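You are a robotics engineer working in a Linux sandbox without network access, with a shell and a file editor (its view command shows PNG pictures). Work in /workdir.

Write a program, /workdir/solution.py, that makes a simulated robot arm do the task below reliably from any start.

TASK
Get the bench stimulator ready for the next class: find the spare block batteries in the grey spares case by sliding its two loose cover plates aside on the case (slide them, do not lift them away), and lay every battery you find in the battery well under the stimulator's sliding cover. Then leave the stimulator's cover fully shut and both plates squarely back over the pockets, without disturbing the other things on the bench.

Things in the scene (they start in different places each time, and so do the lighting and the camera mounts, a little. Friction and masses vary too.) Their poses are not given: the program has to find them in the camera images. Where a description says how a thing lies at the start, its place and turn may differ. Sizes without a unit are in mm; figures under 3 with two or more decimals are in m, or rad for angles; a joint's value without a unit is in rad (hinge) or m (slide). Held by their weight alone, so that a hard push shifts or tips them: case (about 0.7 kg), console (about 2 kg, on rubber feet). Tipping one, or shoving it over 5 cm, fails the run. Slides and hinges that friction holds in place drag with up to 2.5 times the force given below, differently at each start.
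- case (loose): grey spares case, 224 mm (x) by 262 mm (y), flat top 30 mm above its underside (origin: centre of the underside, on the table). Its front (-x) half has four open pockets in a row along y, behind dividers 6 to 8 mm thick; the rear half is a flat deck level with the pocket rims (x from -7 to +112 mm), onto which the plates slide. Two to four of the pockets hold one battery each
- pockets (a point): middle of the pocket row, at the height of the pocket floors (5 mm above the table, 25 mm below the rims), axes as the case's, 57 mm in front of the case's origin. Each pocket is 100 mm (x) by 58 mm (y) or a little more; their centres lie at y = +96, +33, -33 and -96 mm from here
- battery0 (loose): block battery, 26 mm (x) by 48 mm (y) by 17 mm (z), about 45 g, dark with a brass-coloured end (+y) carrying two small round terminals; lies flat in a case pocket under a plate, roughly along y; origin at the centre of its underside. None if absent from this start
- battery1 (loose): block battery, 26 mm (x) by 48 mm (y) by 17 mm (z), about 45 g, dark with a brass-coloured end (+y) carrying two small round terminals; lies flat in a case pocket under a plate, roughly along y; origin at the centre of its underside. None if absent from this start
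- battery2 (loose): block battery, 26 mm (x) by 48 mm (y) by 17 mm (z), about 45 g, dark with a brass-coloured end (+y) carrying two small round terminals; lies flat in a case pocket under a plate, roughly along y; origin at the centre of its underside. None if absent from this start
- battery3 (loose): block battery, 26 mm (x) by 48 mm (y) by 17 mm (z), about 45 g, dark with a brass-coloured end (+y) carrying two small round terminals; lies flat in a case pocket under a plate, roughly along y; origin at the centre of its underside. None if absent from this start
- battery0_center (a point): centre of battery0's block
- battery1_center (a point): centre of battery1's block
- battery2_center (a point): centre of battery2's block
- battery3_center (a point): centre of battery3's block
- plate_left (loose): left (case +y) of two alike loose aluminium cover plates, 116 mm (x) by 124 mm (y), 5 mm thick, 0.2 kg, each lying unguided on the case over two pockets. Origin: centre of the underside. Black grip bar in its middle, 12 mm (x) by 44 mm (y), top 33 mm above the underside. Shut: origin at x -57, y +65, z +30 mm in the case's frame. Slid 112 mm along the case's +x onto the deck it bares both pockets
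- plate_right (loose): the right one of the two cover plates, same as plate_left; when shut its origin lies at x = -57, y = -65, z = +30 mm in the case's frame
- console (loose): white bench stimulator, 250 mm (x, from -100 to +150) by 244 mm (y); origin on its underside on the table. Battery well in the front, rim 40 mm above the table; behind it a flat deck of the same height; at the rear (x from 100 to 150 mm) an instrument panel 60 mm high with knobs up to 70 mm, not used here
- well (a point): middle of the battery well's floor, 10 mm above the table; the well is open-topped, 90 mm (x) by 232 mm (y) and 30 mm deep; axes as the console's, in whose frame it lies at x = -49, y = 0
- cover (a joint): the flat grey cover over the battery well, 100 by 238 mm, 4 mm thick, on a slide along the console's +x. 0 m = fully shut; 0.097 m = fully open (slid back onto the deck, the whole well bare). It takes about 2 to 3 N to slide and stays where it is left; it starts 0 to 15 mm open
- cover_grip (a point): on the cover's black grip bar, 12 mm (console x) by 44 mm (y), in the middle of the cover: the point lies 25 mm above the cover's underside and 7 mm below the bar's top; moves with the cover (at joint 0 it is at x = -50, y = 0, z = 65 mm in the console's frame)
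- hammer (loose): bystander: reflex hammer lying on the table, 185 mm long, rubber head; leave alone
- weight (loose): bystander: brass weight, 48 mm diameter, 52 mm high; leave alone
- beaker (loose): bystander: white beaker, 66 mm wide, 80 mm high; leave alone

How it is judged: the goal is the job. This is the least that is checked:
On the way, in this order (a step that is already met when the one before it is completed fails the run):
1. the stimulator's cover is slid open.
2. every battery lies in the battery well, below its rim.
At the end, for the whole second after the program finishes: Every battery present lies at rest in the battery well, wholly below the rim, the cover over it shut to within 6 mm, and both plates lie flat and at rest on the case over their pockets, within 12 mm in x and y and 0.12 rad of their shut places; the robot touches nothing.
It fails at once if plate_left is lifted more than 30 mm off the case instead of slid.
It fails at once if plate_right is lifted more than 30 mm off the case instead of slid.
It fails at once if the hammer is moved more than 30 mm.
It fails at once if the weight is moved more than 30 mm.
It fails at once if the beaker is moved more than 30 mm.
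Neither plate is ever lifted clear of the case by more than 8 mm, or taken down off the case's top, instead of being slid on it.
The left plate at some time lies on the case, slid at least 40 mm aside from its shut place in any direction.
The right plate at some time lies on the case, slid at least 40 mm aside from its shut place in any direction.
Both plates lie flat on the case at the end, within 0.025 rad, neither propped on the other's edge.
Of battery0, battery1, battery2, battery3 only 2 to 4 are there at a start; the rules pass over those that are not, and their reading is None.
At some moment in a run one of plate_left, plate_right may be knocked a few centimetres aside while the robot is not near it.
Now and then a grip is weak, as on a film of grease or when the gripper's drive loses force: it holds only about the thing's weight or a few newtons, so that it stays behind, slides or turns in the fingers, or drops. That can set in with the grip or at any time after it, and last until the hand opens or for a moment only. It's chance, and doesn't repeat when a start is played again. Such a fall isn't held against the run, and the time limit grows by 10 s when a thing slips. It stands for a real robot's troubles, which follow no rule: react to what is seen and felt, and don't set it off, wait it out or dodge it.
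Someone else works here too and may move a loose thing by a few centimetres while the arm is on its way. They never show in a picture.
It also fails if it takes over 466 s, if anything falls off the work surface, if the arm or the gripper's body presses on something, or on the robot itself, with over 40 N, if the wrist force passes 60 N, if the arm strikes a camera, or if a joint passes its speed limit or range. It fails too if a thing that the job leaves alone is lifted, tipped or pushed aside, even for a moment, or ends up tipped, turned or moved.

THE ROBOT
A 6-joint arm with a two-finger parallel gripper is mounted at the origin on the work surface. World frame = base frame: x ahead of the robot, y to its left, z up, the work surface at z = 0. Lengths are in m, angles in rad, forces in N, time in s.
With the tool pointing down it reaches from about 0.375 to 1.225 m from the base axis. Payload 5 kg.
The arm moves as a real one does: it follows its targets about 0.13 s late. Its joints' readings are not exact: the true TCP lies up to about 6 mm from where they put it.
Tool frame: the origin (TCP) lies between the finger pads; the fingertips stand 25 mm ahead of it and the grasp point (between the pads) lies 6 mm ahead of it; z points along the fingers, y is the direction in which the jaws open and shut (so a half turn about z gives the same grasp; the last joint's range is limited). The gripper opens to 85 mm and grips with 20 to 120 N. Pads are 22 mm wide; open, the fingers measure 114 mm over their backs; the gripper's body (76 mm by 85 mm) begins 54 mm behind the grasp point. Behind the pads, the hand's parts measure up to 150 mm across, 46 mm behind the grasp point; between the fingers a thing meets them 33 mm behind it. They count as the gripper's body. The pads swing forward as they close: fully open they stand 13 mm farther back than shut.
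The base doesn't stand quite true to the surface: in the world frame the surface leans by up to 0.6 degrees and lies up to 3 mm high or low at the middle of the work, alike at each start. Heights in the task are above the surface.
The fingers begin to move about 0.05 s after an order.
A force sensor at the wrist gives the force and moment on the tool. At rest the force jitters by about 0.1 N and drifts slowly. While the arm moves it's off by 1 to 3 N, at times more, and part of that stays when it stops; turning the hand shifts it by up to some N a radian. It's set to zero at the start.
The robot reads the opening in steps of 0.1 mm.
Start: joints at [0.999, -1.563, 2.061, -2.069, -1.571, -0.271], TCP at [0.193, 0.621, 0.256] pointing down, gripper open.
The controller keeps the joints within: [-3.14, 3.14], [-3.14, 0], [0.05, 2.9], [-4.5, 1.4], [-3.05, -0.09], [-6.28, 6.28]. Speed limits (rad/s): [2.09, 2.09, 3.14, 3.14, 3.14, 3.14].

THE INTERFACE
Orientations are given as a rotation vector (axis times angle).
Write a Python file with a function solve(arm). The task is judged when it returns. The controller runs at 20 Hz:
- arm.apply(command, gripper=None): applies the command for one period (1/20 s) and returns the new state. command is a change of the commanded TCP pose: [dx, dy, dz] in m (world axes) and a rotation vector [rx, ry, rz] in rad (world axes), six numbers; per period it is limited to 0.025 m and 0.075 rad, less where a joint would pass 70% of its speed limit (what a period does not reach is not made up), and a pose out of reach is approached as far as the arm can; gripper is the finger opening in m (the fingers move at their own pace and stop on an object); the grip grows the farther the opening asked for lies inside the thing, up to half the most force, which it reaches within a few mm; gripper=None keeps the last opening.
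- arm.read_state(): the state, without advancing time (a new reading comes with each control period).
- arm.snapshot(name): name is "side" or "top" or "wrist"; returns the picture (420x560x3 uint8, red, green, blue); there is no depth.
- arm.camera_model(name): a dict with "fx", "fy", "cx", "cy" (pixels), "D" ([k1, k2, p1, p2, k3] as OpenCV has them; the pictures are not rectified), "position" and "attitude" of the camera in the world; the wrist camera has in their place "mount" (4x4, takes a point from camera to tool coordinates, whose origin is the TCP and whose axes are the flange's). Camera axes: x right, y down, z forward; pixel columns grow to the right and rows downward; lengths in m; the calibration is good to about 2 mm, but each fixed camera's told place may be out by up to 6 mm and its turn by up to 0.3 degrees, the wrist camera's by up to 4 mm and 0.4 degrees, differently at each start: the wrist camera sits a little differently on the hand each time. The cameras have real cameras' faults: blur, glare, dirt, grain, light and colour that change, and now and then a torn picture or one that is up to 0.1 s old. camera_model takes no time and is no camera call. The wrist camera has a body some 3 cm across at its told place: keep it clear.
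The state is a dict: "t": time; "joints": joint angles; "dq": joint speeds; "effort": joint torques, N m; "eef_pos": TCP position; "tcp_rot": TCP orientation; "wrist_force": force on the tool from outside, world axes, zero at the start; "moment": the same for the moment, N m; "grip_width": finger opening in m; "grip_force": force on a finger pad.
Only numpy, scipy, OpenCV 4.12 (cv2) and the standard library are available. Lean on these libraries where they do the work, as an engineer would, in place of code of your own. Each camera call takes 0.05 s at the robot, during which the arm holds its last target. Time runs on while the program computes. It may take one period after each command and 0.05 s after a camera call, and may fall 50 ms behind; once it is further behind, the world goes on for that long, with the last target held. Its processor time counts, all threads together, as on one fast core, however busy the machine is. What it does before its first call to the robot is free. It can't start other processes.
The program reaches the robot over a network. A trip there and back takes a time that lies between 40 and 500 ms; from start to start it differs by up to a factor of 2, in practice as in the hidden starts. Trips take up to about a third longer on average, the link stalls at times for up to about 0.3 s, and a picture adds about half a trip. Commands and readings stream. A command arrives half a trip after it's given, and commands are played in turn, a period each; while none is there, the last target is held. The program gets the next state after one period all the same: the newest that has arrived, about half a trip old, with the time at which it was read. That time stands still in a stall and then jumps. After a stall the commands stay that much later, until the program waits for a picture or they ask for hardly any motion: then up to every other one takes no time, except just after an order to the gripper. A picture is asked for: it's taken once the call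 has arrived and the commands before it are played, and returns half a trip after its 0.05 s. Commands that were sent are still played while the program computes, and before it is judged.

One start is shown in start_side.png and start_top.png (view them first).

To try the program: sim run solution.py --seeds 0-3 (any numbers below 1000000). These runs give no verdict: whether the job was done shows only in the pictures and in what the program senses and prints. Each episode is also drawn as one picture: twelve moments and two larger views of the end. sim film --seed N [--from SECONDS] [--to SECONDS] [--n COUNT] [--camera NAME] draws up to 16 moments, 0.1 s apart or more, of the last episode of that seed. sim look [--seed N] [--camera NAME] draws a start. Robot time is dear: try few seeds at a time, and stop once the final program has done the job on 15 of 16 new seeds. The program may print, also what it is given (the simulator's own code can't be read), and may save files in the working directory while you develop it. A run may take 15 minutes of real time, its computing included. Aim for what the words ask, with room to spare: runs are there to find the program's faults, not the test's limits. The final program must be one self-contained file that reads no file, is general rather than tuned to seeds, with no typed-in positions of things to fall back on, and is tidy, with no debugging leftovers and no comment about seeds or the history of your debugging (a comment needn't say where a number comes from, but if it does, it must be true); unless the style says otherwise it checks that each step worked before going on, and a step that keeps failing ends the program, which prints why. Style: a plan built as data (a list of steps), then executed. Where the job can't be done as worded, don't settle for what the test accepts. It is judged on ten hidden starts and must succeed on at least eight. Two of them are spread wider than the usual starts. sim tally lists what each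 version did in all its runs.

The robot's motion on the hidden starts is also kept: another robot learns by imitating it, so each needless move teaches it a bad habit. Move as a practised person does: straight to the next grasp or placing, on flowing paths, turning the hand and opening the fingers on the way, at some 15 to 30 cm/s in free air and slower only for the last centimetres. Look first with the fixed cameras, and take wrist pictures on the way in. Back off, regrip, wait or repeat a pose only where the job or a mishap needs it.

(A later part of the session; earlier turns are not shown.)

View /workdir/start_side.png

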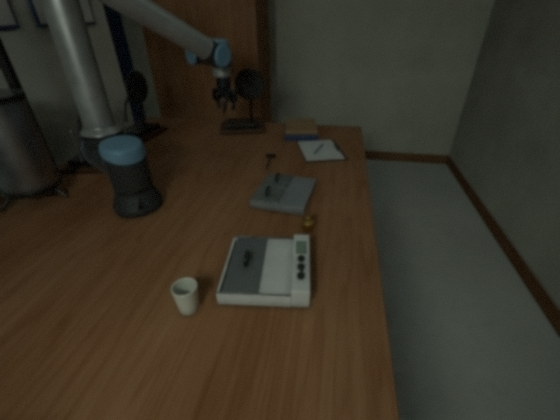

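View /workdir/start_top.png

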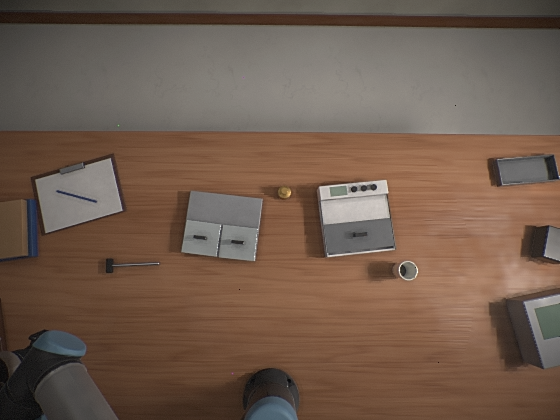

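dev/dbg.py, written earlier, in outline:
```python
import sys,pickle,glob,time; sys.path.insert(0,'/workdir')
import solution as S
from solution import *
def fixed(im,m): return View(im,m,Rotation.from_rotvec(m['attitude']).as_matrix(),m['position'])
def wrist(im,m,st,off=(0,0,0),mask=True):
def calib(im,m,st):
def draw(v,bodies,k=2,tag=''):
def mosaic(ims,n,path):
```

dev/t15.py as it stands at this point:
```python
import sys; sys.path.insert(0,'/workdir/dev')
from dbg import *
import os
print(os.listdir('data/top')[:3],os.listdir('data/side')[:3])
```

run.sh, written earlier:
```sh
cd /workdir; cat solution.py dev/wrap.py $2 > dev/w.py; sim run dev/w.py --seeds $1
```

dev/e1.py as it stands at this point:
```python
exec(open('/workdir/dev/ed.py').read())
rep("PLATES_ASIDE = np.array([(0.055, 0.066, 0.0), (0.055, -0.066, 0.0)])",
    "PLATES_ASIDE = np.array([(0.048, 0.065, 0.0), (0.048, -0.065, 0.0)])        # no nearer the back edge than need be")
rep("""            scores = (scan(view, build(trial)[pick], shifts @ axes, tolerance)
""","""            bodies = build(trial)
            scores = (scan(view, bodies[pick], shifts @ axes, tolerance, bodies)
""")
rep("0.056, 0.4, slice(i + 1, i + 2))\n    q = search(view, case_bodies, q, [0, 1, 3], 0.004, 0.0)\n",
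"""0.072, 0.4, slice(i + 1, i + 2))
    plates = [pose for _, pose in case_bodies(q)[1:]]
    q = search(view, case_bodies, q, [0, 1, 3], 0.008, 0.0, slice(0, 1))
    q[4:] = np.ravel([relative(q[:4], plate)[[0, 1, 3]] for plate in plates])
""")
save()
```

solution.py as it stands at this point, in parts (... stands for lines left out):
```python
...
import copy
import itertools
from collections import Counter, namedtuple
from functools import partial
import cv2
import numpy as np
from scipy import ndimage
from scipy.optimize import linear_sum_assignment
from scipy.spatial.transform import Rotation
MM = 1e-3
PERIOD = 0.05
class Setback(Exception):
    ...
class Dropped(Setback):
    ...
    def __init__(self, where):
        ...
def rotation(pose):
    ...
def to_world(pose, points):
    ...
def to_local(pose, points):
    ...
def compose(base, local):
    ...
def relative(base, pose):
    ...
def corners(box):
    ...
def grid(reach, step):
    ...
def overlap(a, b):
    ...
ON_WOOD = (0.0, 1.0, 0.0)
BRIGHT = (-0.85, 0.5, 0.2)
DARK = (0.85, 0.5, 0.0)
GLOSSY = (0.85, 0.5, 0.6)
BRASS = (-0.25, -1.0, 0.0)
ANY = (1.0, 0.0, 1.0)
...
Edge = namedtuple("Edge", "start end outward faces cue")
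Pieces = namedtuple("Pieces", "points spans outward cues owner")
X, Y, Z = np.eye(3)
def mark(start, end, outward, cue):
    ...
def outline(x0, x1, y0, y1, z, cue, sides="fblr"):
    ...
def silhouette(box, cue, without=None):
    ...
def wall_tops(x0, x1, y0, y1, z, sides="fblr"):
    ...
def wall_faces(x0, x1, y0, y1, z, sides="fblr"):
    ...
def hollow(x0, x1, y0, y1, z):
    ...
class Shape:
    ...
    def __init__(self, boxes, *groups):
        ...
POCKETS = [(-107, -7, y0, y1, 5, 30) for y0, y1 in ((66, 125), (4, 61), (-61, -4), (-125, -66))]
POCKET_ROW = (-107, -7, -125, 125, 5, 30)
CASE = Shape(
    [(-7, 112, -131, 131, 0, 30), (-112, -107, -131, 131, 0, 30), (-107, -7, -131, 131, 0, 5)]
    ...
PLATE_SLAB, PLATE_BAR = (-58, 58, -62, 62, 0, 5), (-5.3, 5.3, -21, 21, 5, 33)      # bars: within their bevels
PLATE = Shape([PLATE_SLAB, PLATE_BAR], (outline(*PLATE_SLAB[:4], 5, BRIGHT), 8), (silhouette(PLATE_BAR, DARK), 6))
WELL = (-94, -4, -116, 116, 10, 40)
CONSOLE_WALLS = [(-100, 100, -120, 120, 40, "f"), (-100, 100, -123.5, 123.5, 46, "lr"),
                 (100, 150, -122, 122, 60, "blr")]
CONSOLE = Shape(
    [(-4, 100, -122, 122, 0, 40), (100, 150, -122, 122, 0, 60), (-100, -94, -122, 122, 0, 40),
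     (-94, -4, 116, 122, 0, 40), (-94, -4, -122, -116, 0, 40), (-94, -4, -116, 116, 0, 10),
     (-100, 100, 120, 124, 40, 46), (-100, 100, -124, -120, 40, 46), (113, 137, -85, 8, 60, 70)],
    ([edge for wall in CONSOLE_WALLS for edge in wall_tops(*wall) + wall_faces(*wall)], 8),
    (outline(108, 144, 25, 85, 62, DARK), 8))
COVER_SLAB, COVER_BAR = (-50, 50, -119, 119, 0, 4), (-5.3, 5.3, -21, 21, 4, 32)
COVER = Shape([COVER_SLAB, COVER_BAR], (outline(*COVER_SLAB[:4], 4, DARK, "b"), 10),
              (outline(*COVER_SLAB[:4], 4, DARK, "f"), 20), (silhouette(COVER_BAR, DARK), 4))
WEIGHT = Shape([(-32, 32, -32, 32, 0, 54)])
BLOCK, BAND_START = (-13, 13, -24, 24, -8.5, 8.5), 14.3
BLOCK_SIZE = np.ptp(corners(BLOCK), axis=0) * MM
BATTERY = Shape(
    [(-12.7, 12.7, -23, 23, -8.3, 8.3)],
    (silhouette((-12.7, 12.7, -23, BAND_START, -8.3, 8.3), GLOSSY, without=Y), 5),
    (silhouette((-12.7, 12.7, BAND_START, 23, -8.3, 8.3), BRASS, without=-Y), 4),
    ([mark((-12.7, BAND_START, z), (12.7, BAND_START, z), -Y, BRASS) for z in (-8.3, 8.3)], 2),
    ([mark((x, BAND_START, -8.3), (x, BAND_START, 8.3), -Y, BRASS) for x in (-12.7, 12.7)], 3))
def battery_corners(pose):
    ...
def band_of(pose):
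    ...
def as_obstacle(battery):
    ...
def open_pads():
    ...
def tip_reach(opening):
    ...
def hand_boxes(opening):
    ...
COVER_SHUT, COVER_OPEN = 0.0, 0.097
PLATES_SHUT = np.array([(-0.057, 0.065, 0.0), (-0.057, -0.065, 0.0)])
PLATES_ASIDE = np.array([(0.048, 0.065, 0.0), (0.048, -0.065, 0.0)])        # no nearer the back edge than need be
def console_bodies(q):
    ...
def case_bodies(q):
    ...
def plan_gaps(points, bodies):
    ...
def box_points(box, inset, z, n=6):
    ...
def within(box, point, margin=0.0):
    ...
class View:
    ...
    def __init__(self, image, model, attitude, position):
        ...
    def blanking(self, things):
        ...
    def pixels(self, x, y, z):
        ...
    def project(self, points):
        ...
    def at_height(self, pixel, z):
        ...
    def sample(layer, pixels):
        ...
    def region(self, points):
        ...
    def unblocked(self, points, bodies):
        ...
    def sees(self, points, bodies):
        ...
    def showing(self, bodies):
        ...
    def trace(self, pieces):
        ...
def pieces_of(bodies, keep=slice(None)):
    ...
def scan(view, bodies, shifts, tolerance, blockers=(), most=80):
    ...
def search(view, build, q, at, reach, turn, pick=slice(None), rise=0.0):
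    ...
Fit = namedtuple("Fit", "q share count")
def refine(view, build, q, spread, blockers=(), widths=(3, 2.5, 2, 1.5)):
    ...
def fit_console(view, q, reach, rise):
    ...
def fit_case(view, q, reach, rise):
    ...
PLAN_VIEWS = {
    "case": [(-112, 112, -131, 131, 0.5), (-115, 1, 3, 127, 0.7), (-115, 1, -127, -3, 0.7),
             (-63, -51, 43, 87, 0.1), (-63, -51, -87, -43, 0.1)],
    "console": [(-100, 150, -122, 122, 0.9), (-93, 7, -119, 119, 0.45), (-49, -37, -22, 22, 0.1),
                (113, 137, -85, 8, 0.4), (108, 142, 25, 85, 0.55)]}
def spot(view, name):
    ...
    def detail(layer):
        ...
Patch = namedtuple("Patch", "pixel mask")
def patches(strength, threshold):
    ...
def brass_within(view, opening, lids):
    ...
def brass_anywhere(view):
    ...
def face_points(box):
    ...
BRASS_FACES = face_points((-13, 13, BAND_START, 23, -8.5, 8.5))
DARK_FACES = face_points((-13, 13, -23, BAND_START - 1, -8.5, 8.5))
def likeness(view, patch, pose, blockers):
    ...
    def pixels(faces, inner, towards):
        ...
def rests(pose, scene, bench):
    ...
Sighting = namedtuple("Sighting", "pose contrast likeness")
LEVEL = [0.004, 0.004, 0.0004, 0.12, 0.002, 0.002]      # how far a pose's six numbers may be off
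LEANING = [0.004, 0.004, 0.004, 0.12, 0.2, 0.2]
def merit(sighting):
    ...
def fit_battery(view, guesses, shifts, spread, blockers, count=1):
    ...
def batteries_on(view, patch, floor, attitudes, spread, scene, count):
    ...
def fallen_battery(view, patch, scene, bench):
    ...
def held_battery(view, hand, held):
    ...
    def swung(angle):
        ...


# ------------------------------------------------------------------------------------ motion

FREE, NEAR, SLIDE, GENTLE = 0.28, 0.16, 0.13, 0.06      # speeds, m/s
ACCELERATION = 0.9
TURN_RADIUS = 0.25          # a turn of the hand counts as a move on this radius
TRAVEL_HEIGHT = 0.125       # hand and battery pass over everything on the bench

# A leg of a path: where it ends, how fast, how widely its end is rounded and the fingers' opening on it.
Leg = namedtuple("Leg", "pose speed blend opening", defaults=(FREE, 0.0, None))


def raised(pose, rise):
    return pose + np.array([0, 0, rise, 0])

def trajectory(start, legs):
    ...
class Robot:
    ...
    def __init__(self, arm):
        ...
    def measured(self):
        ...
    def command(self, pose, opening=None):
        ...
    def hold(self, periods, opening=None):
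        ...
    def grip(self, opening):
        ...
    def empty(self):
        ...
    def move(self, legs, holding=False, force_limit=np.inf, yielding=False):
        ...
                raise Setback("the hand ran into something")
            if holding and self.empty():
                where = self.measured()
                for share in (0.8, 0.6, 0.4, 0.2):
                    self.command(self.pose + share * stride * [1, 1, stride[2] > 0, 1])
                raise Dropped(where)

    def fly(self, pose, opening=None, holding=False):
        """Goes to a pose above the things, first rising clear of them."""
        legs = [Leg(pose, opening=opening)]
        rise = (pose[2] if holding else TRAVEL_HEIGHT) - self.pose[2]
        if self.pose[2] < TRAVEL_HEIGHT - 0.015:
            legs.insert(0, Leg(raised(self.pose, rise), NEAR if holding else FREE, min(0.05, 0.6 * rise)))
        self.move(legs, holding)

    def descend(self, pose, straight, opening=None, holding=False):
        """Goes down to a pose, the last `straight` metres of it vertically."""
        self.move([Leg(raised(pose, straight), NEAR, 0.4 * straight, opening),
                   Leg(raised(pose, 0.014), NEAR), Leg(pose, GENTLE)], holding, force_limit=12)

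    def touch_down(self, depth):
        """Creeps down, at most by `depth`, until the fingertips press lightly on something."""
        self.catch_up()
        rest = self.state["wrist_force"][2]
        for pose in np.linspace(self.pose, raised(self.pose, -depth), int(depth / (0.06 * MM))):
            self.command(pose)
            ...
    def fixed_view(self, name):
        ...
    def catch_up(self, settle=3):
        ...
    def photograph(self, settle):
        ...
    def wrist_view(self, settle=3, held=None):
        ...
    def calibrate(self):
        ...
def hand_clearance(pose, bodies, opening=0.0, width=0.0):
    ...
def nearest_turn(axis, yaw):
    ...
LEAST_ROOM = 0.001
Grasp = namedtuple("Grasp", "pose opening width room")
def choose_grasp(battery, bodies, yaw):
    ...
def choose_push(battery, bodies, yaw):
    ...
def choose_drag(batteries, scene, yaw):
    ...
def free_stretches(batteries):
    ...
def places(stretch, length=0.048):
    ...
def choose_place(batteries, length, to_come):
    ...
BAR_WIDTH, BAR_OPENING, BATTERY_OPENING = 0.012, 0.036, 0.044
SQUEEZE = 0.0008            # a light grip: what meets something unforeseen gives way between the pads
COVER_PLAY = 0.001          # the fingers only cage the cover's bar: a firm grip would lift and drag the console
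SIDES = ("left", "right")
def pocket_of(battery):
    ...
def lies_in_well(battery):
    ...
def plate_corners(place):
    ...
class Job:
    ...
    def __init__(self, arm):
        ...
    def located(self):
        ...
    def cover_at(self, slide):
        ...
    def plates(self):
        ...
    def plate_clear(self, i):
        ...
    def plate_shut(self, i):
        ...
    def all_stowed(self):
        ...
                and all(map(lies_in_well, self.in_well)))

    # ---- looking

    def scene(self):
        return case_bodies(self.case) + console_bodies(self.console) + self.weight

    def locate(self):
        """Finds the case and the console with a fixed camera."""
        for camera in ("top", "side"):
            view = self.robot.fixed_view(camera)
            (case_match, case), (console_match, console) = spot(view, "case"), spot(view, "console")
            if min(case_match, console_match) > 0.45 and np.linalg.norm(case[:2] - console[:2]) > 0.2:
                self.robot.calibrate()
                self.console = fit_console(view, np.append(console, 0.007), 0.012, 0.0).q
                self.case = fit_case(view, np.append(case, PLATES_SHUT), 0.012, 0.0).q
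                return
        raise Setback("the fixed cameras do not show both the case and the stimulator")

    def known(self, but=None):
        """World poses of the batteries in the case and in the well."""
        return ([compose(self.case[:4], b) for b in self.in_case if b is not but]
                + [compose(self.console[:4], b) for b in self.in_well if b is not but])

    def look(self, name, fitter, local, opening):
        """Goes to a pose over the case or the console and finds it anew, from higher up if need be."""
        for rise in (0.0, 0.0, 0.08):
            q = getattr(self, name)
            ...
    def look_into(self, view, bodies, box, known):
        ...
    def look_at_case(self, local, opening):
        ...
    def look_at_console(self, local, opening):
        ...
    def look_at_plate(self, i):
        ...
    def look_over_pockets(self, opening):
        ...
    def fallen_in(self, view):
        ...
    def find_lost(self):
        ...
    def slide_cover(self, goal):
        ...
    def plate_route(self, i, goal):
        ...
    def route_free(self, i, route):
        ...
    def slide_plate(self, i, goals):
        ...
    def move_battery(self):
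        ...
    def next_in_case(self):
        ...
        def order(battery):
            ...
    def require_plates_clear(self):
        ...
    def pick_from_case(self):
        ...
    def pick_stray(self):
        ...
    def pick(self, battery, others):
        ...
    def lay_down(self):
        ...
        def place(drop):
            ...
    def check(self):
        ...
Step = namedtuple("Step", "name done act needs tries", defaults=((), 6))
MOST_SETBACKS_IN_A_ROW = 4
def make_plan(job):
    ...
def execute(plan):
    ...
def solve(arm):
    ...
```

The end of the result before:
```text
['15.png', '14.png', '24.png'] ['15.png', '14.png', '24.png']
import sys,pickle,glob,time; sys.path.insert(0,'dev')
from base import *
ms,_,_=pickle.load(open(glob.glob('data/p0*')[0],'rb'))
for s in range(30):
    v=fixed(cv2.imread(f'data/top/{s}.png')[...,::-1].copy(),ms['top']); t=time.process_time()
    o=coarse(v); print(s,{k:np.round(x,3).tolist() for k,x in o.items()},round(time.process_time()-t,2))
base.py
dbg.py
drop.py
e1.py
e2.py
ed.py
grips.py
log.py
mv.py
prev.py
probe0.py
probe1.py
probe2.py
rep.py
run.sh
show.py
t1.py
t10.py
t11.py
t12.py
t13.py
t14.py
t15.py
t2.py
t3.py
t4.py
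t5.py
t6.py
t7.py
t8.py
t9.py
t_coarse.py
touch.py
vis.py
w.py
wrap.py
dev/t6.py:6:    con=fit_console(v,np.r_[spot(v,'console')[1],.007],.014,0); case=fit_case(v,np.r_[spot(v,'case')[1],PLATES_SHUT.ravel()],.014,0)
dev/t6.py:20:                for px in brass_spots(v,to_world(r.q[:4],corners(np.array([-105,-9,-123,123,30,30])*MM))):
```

```bash
cd /workdir && cat > dev/t15.py <<'E'
import sys; sys.path.insert(0,'/workdir/dev')
from dbg import *
ms=load('4539531')['ms']
for s in range(30):
    out=[]
    for c in ('top','side'):
        v=fixed(cv2.imread(f'data/{c}/{s}.png')[...,::-1].copy(),ms[c])
        for n in ('case','console'):
            m,p=spot(v,n); out.append('%.2f %s'%(m,np.round(p[[0,1,3]]*1e3).astype(int)))
    print(s,' | '.join(out))
E
OMP_NUM_THREADS=1 python3 dev/t15.py
```

```text
0 0.75 [ 500  265 -200] | 0.70 [ 670 -210   50] | 0.25 [ 495  240 -150] | 0.50 [ 655 -165  100]
1 0.80 [ 450 -310  200] | 0.83 [480 130   0] | 0.56 [ 455 -320  150] | 0.51 [470 175   0]
2 0.79 [ 645  235 -150] | 0.74 [ 515 -260 -150] | 0.28 [ 620  240 -150] | 0.50 [ 505 -215 -100]
3 0.81 [ 550 -305    0] | 0.76 [ 605  245 -150] | 0.46 [ 545 -280    0] | 0.46 [ 585  330 -100]
4 0.82 [ 535  175 -150] | 0.77 [ 515 -225 -150] | 0.26 [760 645 200] | 0.50 [ 535 -165 -150]
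5 0.72 [ 535 -270  -50] | 0.72 [ 610  290 -100] | 0.53 [ 540 -295  -50] | 0.47 [ 600  320 -100]
6 0.77 [480 305 -50] | 0.71 [ 505 -205 -100] | 0.35 [750 625 250] | 0.45 [ 515 -180 -100]
7 0.82 [ 635 -185 -100] | 0.73 [595 275  50] | 0.40 [ 650 -125  -50] | 0.43 [580 385 150]
8 0.83 [505 245  50] | 0.79 [ 455 -145 -100] | 0.40 [720 640 250] | 0.48 [ 450 -140  -50]
9 0.70 [ 605 -280  100] | 0.75 [480 275 150] | 0.51 [ 585 -280   50] | 0.45 [465 360 100]
10 0.82 [ 670  200 -150] | 0.81 [ 570 -230   50] | 0.26 [ 635  170 -150] | 0.60 [ 535 -210  100]
11 0.79 [ 535  155 -150] | 0.62 [ 415 -280 -100] | 0.29 [ 560  150 -150] | 0.50 [ 425 -225 -100]
12 0.73 [ 630 -225 -100] | 0.66 [ 595  370 -100] | 0.57 [ 630 -230 -100] | 0.43 [ 555  420 -100]
13 0.78 [ 560 -265 -100] | 0.84 [ 555  120 -150] | 0.55 [ 550 -275 -100] | 0.50 [ 540  150 -150]
14 0.75 [ 630 -265  100] | 0.75 [545 220  50] | 0.58 [ 615 -265  100] | 0.49 [510 250 100]
15 0.77 [ 550  310 -200] | 0.79 [ 515 -190  -50] | 0.35 [690 645 250] | 0.56 [ 485 -160  -50]
16 0.73 [ 505 -300  -50] | 0.79 [445 130 100] | 0.39 [ 515 -245 -100] | 0.45 [465 230 100]
17 0.77 [570  70 -50] | 0.70 [ 420 -290    0] | 0.28 [555  85 -50] | 0.44 [ 400 -225  100]
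18 0.77 [ 690 -115 -150] | 0.74 [620 255   0] | 0.46 [ 665  -70 -100] | 0.43 [570 265  50]
19 0.81 [ 440 -285 -150] | 0.67 [555 365   0] | 0.62 [ 455 -305 -200] | 0.45 [590 350 -50]
20 0.77 [ 560 -320    0] | 0.79 [470 245 150] | 0.55 [ 565 -335    0] | 0.55 [460 260 150]
21 0.76 [ 495  350 -150] | 0.78 [ 420 -265 -100] | 0.38 [710 645 250] | 0.56 [ 420 -265 -100]
22 0.79 [ 645 -220   50] | 0.67 [560 190 100] | 0.62 [ 650 -230    0] | 0.52 [555 210 100]
23 0.84 [ 495  250 -150] | 0.76 [ 500 -210 -150] | 0.27 [750 635 250] | 0.54 [ 495 -165  -50]
24 0.80 [ 615 -285  -50] | 0.74 [ 570  140 -150] | 0.49 [ 610 -245  -50] | 0.41 [ 555  255 -100]
25 0.75 [630  90   0] | 0.75 [ 480 -330  100] | 0.34 [595 105   0] | 0.56 [ 435 -300  100]
26 0.78 [580 200  50] | 0.78 [ 565 -130 -150] | 0.34 [555 195 100] | 0.45 [ 550 -165  -50]
27 0.72 [ 570 -110 -100] | 0.70 [ 485  210 -100] | 0.42 [705 645 300] | 0.41 [ 445  270 -100]
28 0.83 [ 665  205 -200] | 0.80 [ 420 -225  100] | 0.42 [ 685  250 -200] | 0.54 [ 435 -165  150]
29 0.77 [620 320 -50] | 0.68 [ 510 -310  -50] | 0.36 [620 300 -50] | 0.49 [ 490 -255  -50]
```

```bash
cd /workdir && python3 - <<'E'
import sys; sys.path.insert(0,'/workdir/dev')
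from dbg import *
R=load('data/old/r_4266261.pkl')
for c,g,s in R['log'][:110:5]: print('%.2f'%s['t'],s['eef_pos']*1e3,int(np.hypot(*s['eef_pos'][:2])*1e3),np.round(s['joints'],2).tolist(),s['wrist_force'])
for p in R['pics'][:4]: print(p['st']['eef_pos']*1e3-p['cmd'][:3]*1e3)
mosaic([cv2.imread(f'data/top/{s}.png') for s in (12,19,21,11)],2,'pics/a.png')
E
```

View /workdir/pics/a.png

```text
1.50 [192.6 620.8 256.3] 650 [1.0, -1.56, 2.06, -2.07, -1.57, -0.27] [ 0. -0.  0.]
1.71 [192.6 620.8 256.3] 650 [1.0, -1.56, 2.06, -2.07, -1.57, -0.27] [ 0.1 -0.1  0. ]
1.99 [192.8 619.8 256.2] 649 [1.0, -1.56, 2.06, -2.07, -1.57, -0.27] [-0.1  0.5 -0.2]
2.26 [199.4 588.1 251.7] 620 [0.96, -1.61, 2.12, -2.08, -1.57, -0.32] [-0.7  1.  -0.3]
2.47 [210.2 534.9 244. ] 574 [0.89, -1.68, 2.2, -2.09, -1.57, -0.4] [ 0.1 -1.4  0. ]
2.73 [224.2 464.8 233.8] 516 [0.78, -1.79, 2.3, -2.09, -1.57, -0.53] [ 0.4 -0.5 -0.2]
2.92 [235.  410.7 225.9] 473 [0.67, -1.87, 2.37, -2.08, -1.57, -0.64] [ 1.  -2.7  0.9]
3.25 [251.4 328.9 214. ] 414 [0.48, -2.0, 2.47, -2.04, -1.57, -0.85] [ 0.8 -0.6 -0.3]
3.48 [263.7 267.6 205. ] 375 [0.31, -2.09, 2.53, -2.01, -1.57, -1.03] [0.8 0.7 1.2]
3.65 [272.7 222.7 198.4] 352 [0.17, -2.15, 2.57, -1.99, -1.57, -1.19] [-0.4  1.4  0.8]
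3.98 [290.4 134.6 185.5] 320 [-0.14, -2.24, 2.62, -1.95, -1.57, -1.51] [0.6 0.7 0.7]
4.24 [297.4  97.8 180. ] 313 [-0.27, -2.26, 2.64, -1.94, -1.57, -1.65] [-0.7  2.7 -0.7]
4.50 [310.8  33.  170.5] 312 [-0.48, -2.25, 2.65, -1.97, -1.57, -1.88] [-0.5 -0.7  0.2]
4.66 [319.4  -9.9 164.3] 319 [-0.61, -2.22, 2.65, -2.01, -1.57, -2.01] [-0.8  0.1  0.5]
5.01 [ 338.2 -104.9  150.6] 354 [-0.81, -2.07, 2.63, -2.13, -1.57, -2.24] [ 0.1 -2.  -0.2]
5.26 [ 351.7 -172.8  140.8] 391 [-0.92, -1.94, 2.59, -2.22, -1.57, -2.36] [-0.1 -1.3  1.2]
6.38 [ 372.4 -278.7  125. ] 465 [-1.03, -1.73, 2.5, -2.34, -1.57, -2.49] [ 0.1 -0.1  0.2]
6.59 [ 372.4 -278.7  125. ] 465 [-1.03, -1.73, 2.5, -2.34, -1.57, -2.49] [ 0.1 -0.1  0.2]
6.85 [ 373.1 -278.1  124.3] 465 [-1.02, -1.73, 2.5, -2.34, -1.57, -2.48] [-0.3 -0.2  0.5]
7.10 [ 381.9 -269.8  105.6] 467 [-1.0, -1.69, 2.52, -2.4, -1.57, -2.46] [-0.1  0.   0.4]
7.38 [ 383.  -268.3   84. ] 467 [-0.99, -1.65, 2.53, -2.46, -1.57, -2.45] [ 0.2  0.1 -1. ]
7.62 [ 383.  -268.3   79.7] 467 [-0.99, -1.64, 2.54, -2.47, -1.57, -2.45] [ 0.1 -0.2  0.1]
[ 0. -0. -0.]
[ 0. -0.  0.]
[-0.  0. -0.]
[-0. -0. -0.]
```

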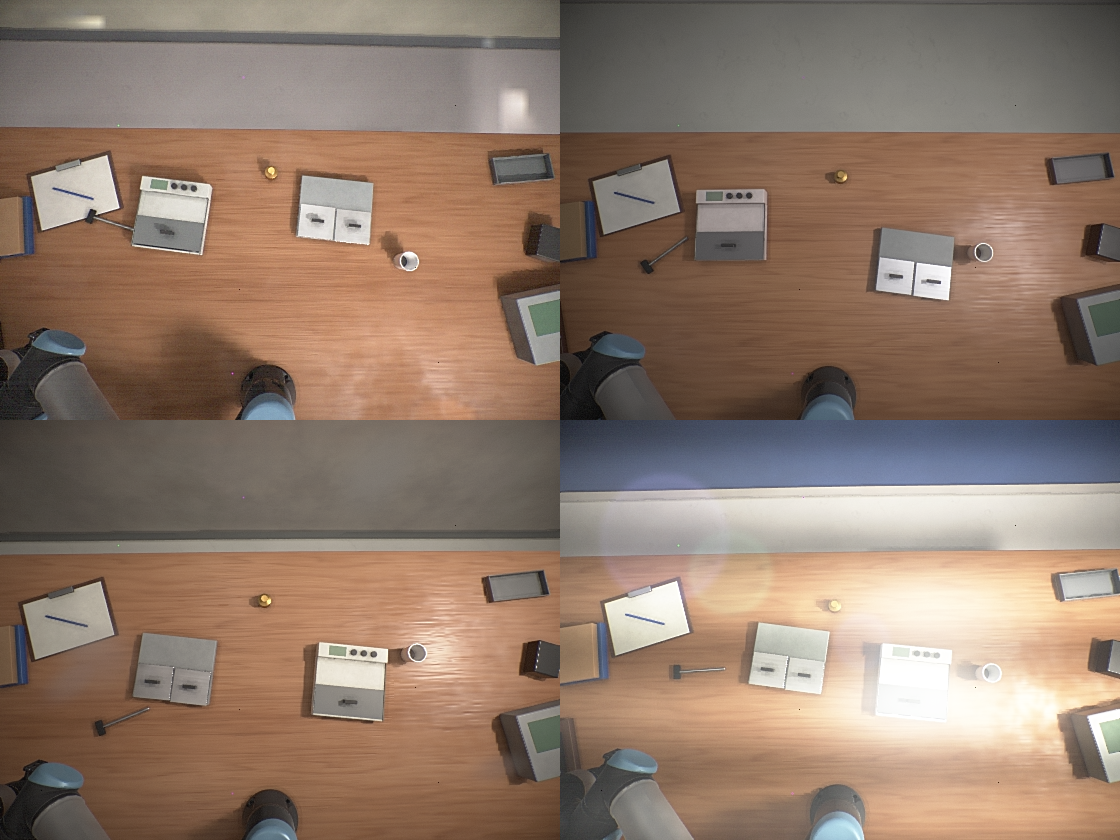

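```bash
cd /workdir && cat > dev/e3.py <<'E'
exec(open('/workdir/dev/ed.py').read())
between("    def locate(self):","    def known(",'''    def locate(self):
        """Finds the case and the console roughly, with the top camera or else with the side one."""
        found = {}
        for camera in ("top", "side"):
            view = self.robot.fixed_view(camera)
            matches = [(*spot(view, name), name) for name in PLAN_VIEWS if name not in found]
            for match, pose, name in sorted(matches, key=lambda m: -m[0]):
                if match > 0.45 and all(np.linalg.norm(pose[:2] - other[:2]) > 0.2 for other in found.values()):
                    found[name] = pose
            if len(found) == len(PLAN_VIEWS):
                self.robot.calibrate()
                self.case, self.console = np.append(found["case"], PLATES_SHUT), np.append(found["console"], 0.007)
                return
        raise Setback("the fixed cameras do not show both the case and the stimulator")

''')
between("    def fly(self","    def descend(",'''    def fly(self, pose, opening=None, holding=False):
        """Goes to a pose above the things, first rising clear of them, and keeps away from the arm's base."""
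        start, legs = self.pose, []
        if start[2] < TRAVEL_HEIGHT - 0.015:
            rise = (pose[2] if holding else TRAVEL_HEIGHT) - start[2]
            start = raised(start, rise)
            legs.append(Leg(start, NEAR if holding else FREE, min(0.05, 0.6 * rise)))
        nearest = min(np.linspace(start, pose, 21)[3:-3], key=lambda p: np.hypot(*p[:2]))
        if (radius := np.hypot(*nearest[:2])) < INNER_REACH - 0.02:
            nearest[:2] *= (INNER_REACH + 0.02) / radius
            legs.append(Leg(nearest, FREE, 0.2, opening))
        self.move([*legs, Leg(pose, opening=opening)], holding)

''')
rep("""pass over everything on the bench
""","""pass over everything on the bench
INNER_REACH = 0.375
""")
save()
E
python3 dev/e3.py; cat > dev/hem.py <<'E'
_ld=Job.lay_down; _N=[0]
def _lay(self):
    _N[0]+=1; r=self.robot
    if _N[0]!=1: return _ld(self)
    b=relative(self.case[:4],compose(r.pose,self.held)); h=relative(self.case[:4],r.pose)
    # leave the battery hemmed in: against the front wall
    r.move([Leg(raised(r.pose,.016))])
    g=h.copy(); g[0]=-0.107+0.013+0.011; g[3]=0; g[2]+=.021
    r.move([Leg(raised(r.pose,.012),NEAR,.005),Leg(compose(self.case[:4],g),NEAR)])
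    g[2]-=.004; r.move([Leg(compose(self.case[:4],g))]); r.grip(.028)
    print('HEM'); self.held=None; self.lost.append(r.pose[:3].copy())
Job.lay_down=_lay
E
bash dev/run.sh 15-16 dev/hem.py
```

```text
seed 15: ran (63.08 s, 5.22 s of it while the program computed)
  peaks (forces smoothed over 0.04 s; joint_speed as a share of its limit): {'wrist_N': 7.68, 'joint_speed': 0.37}; upsets: ['plate_right knocked at 37.3 s']
  printed:
    0.0 key 4270849
    29.2 HEM
    43.2 Setback in 'lay the batteries in the well': a plate lies over a pocket.
    49.1 Setback in 'slide the right plate aside': the right plate is not to be seen lying on the case.
    55.3 Setback in 'slide the right plate aside': the right plate is not to be seen lying on the case.
    61.2 Setback in 'slide the right plate aside': the right plate is not to be seen lying on the case.
    61.2 Stopped: could not slide the right plate aside: the right plate is not to be seen lying on the case.
    61.2 cover 96.4 plates [103.8   1.    6.  102.6  -0.   -1.6] well [[-49, 84, 21, 0]]
seed 16: ran (93.69 s, 5.66 s of it while the program computed)
  peaks (forces smoothed over 0.04 s; joint_speed as a share of its limit): {'wrist_N': 13.34, 'joint_speed': 0.34}; upsets: ['console was moved 20 mm at 3.4 s']
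  printed:
    0.0 key 4305771
    26.2 HEM
    49.5 A battery is hemmed in and is drawn clear.
    77.8 Setback in 'shut the cover': the cover stopped 19 mm open.
    91.9 Done: 3 batteries in the well, the cover and both plates shut.
    91.9 cover 0.9 plates [-0.6  2.8  3.  -0.3  1.7  0.4] well [[-50, 72, 18, -7], [-50, 1, 18, 0], [-50, -70, 18, -10]]
seed 15 drawn, picture: /workdir/pics/film_21_15.png
seed 16 drawn, picture: /workdir/pics/film_21_16.png
2 run
```

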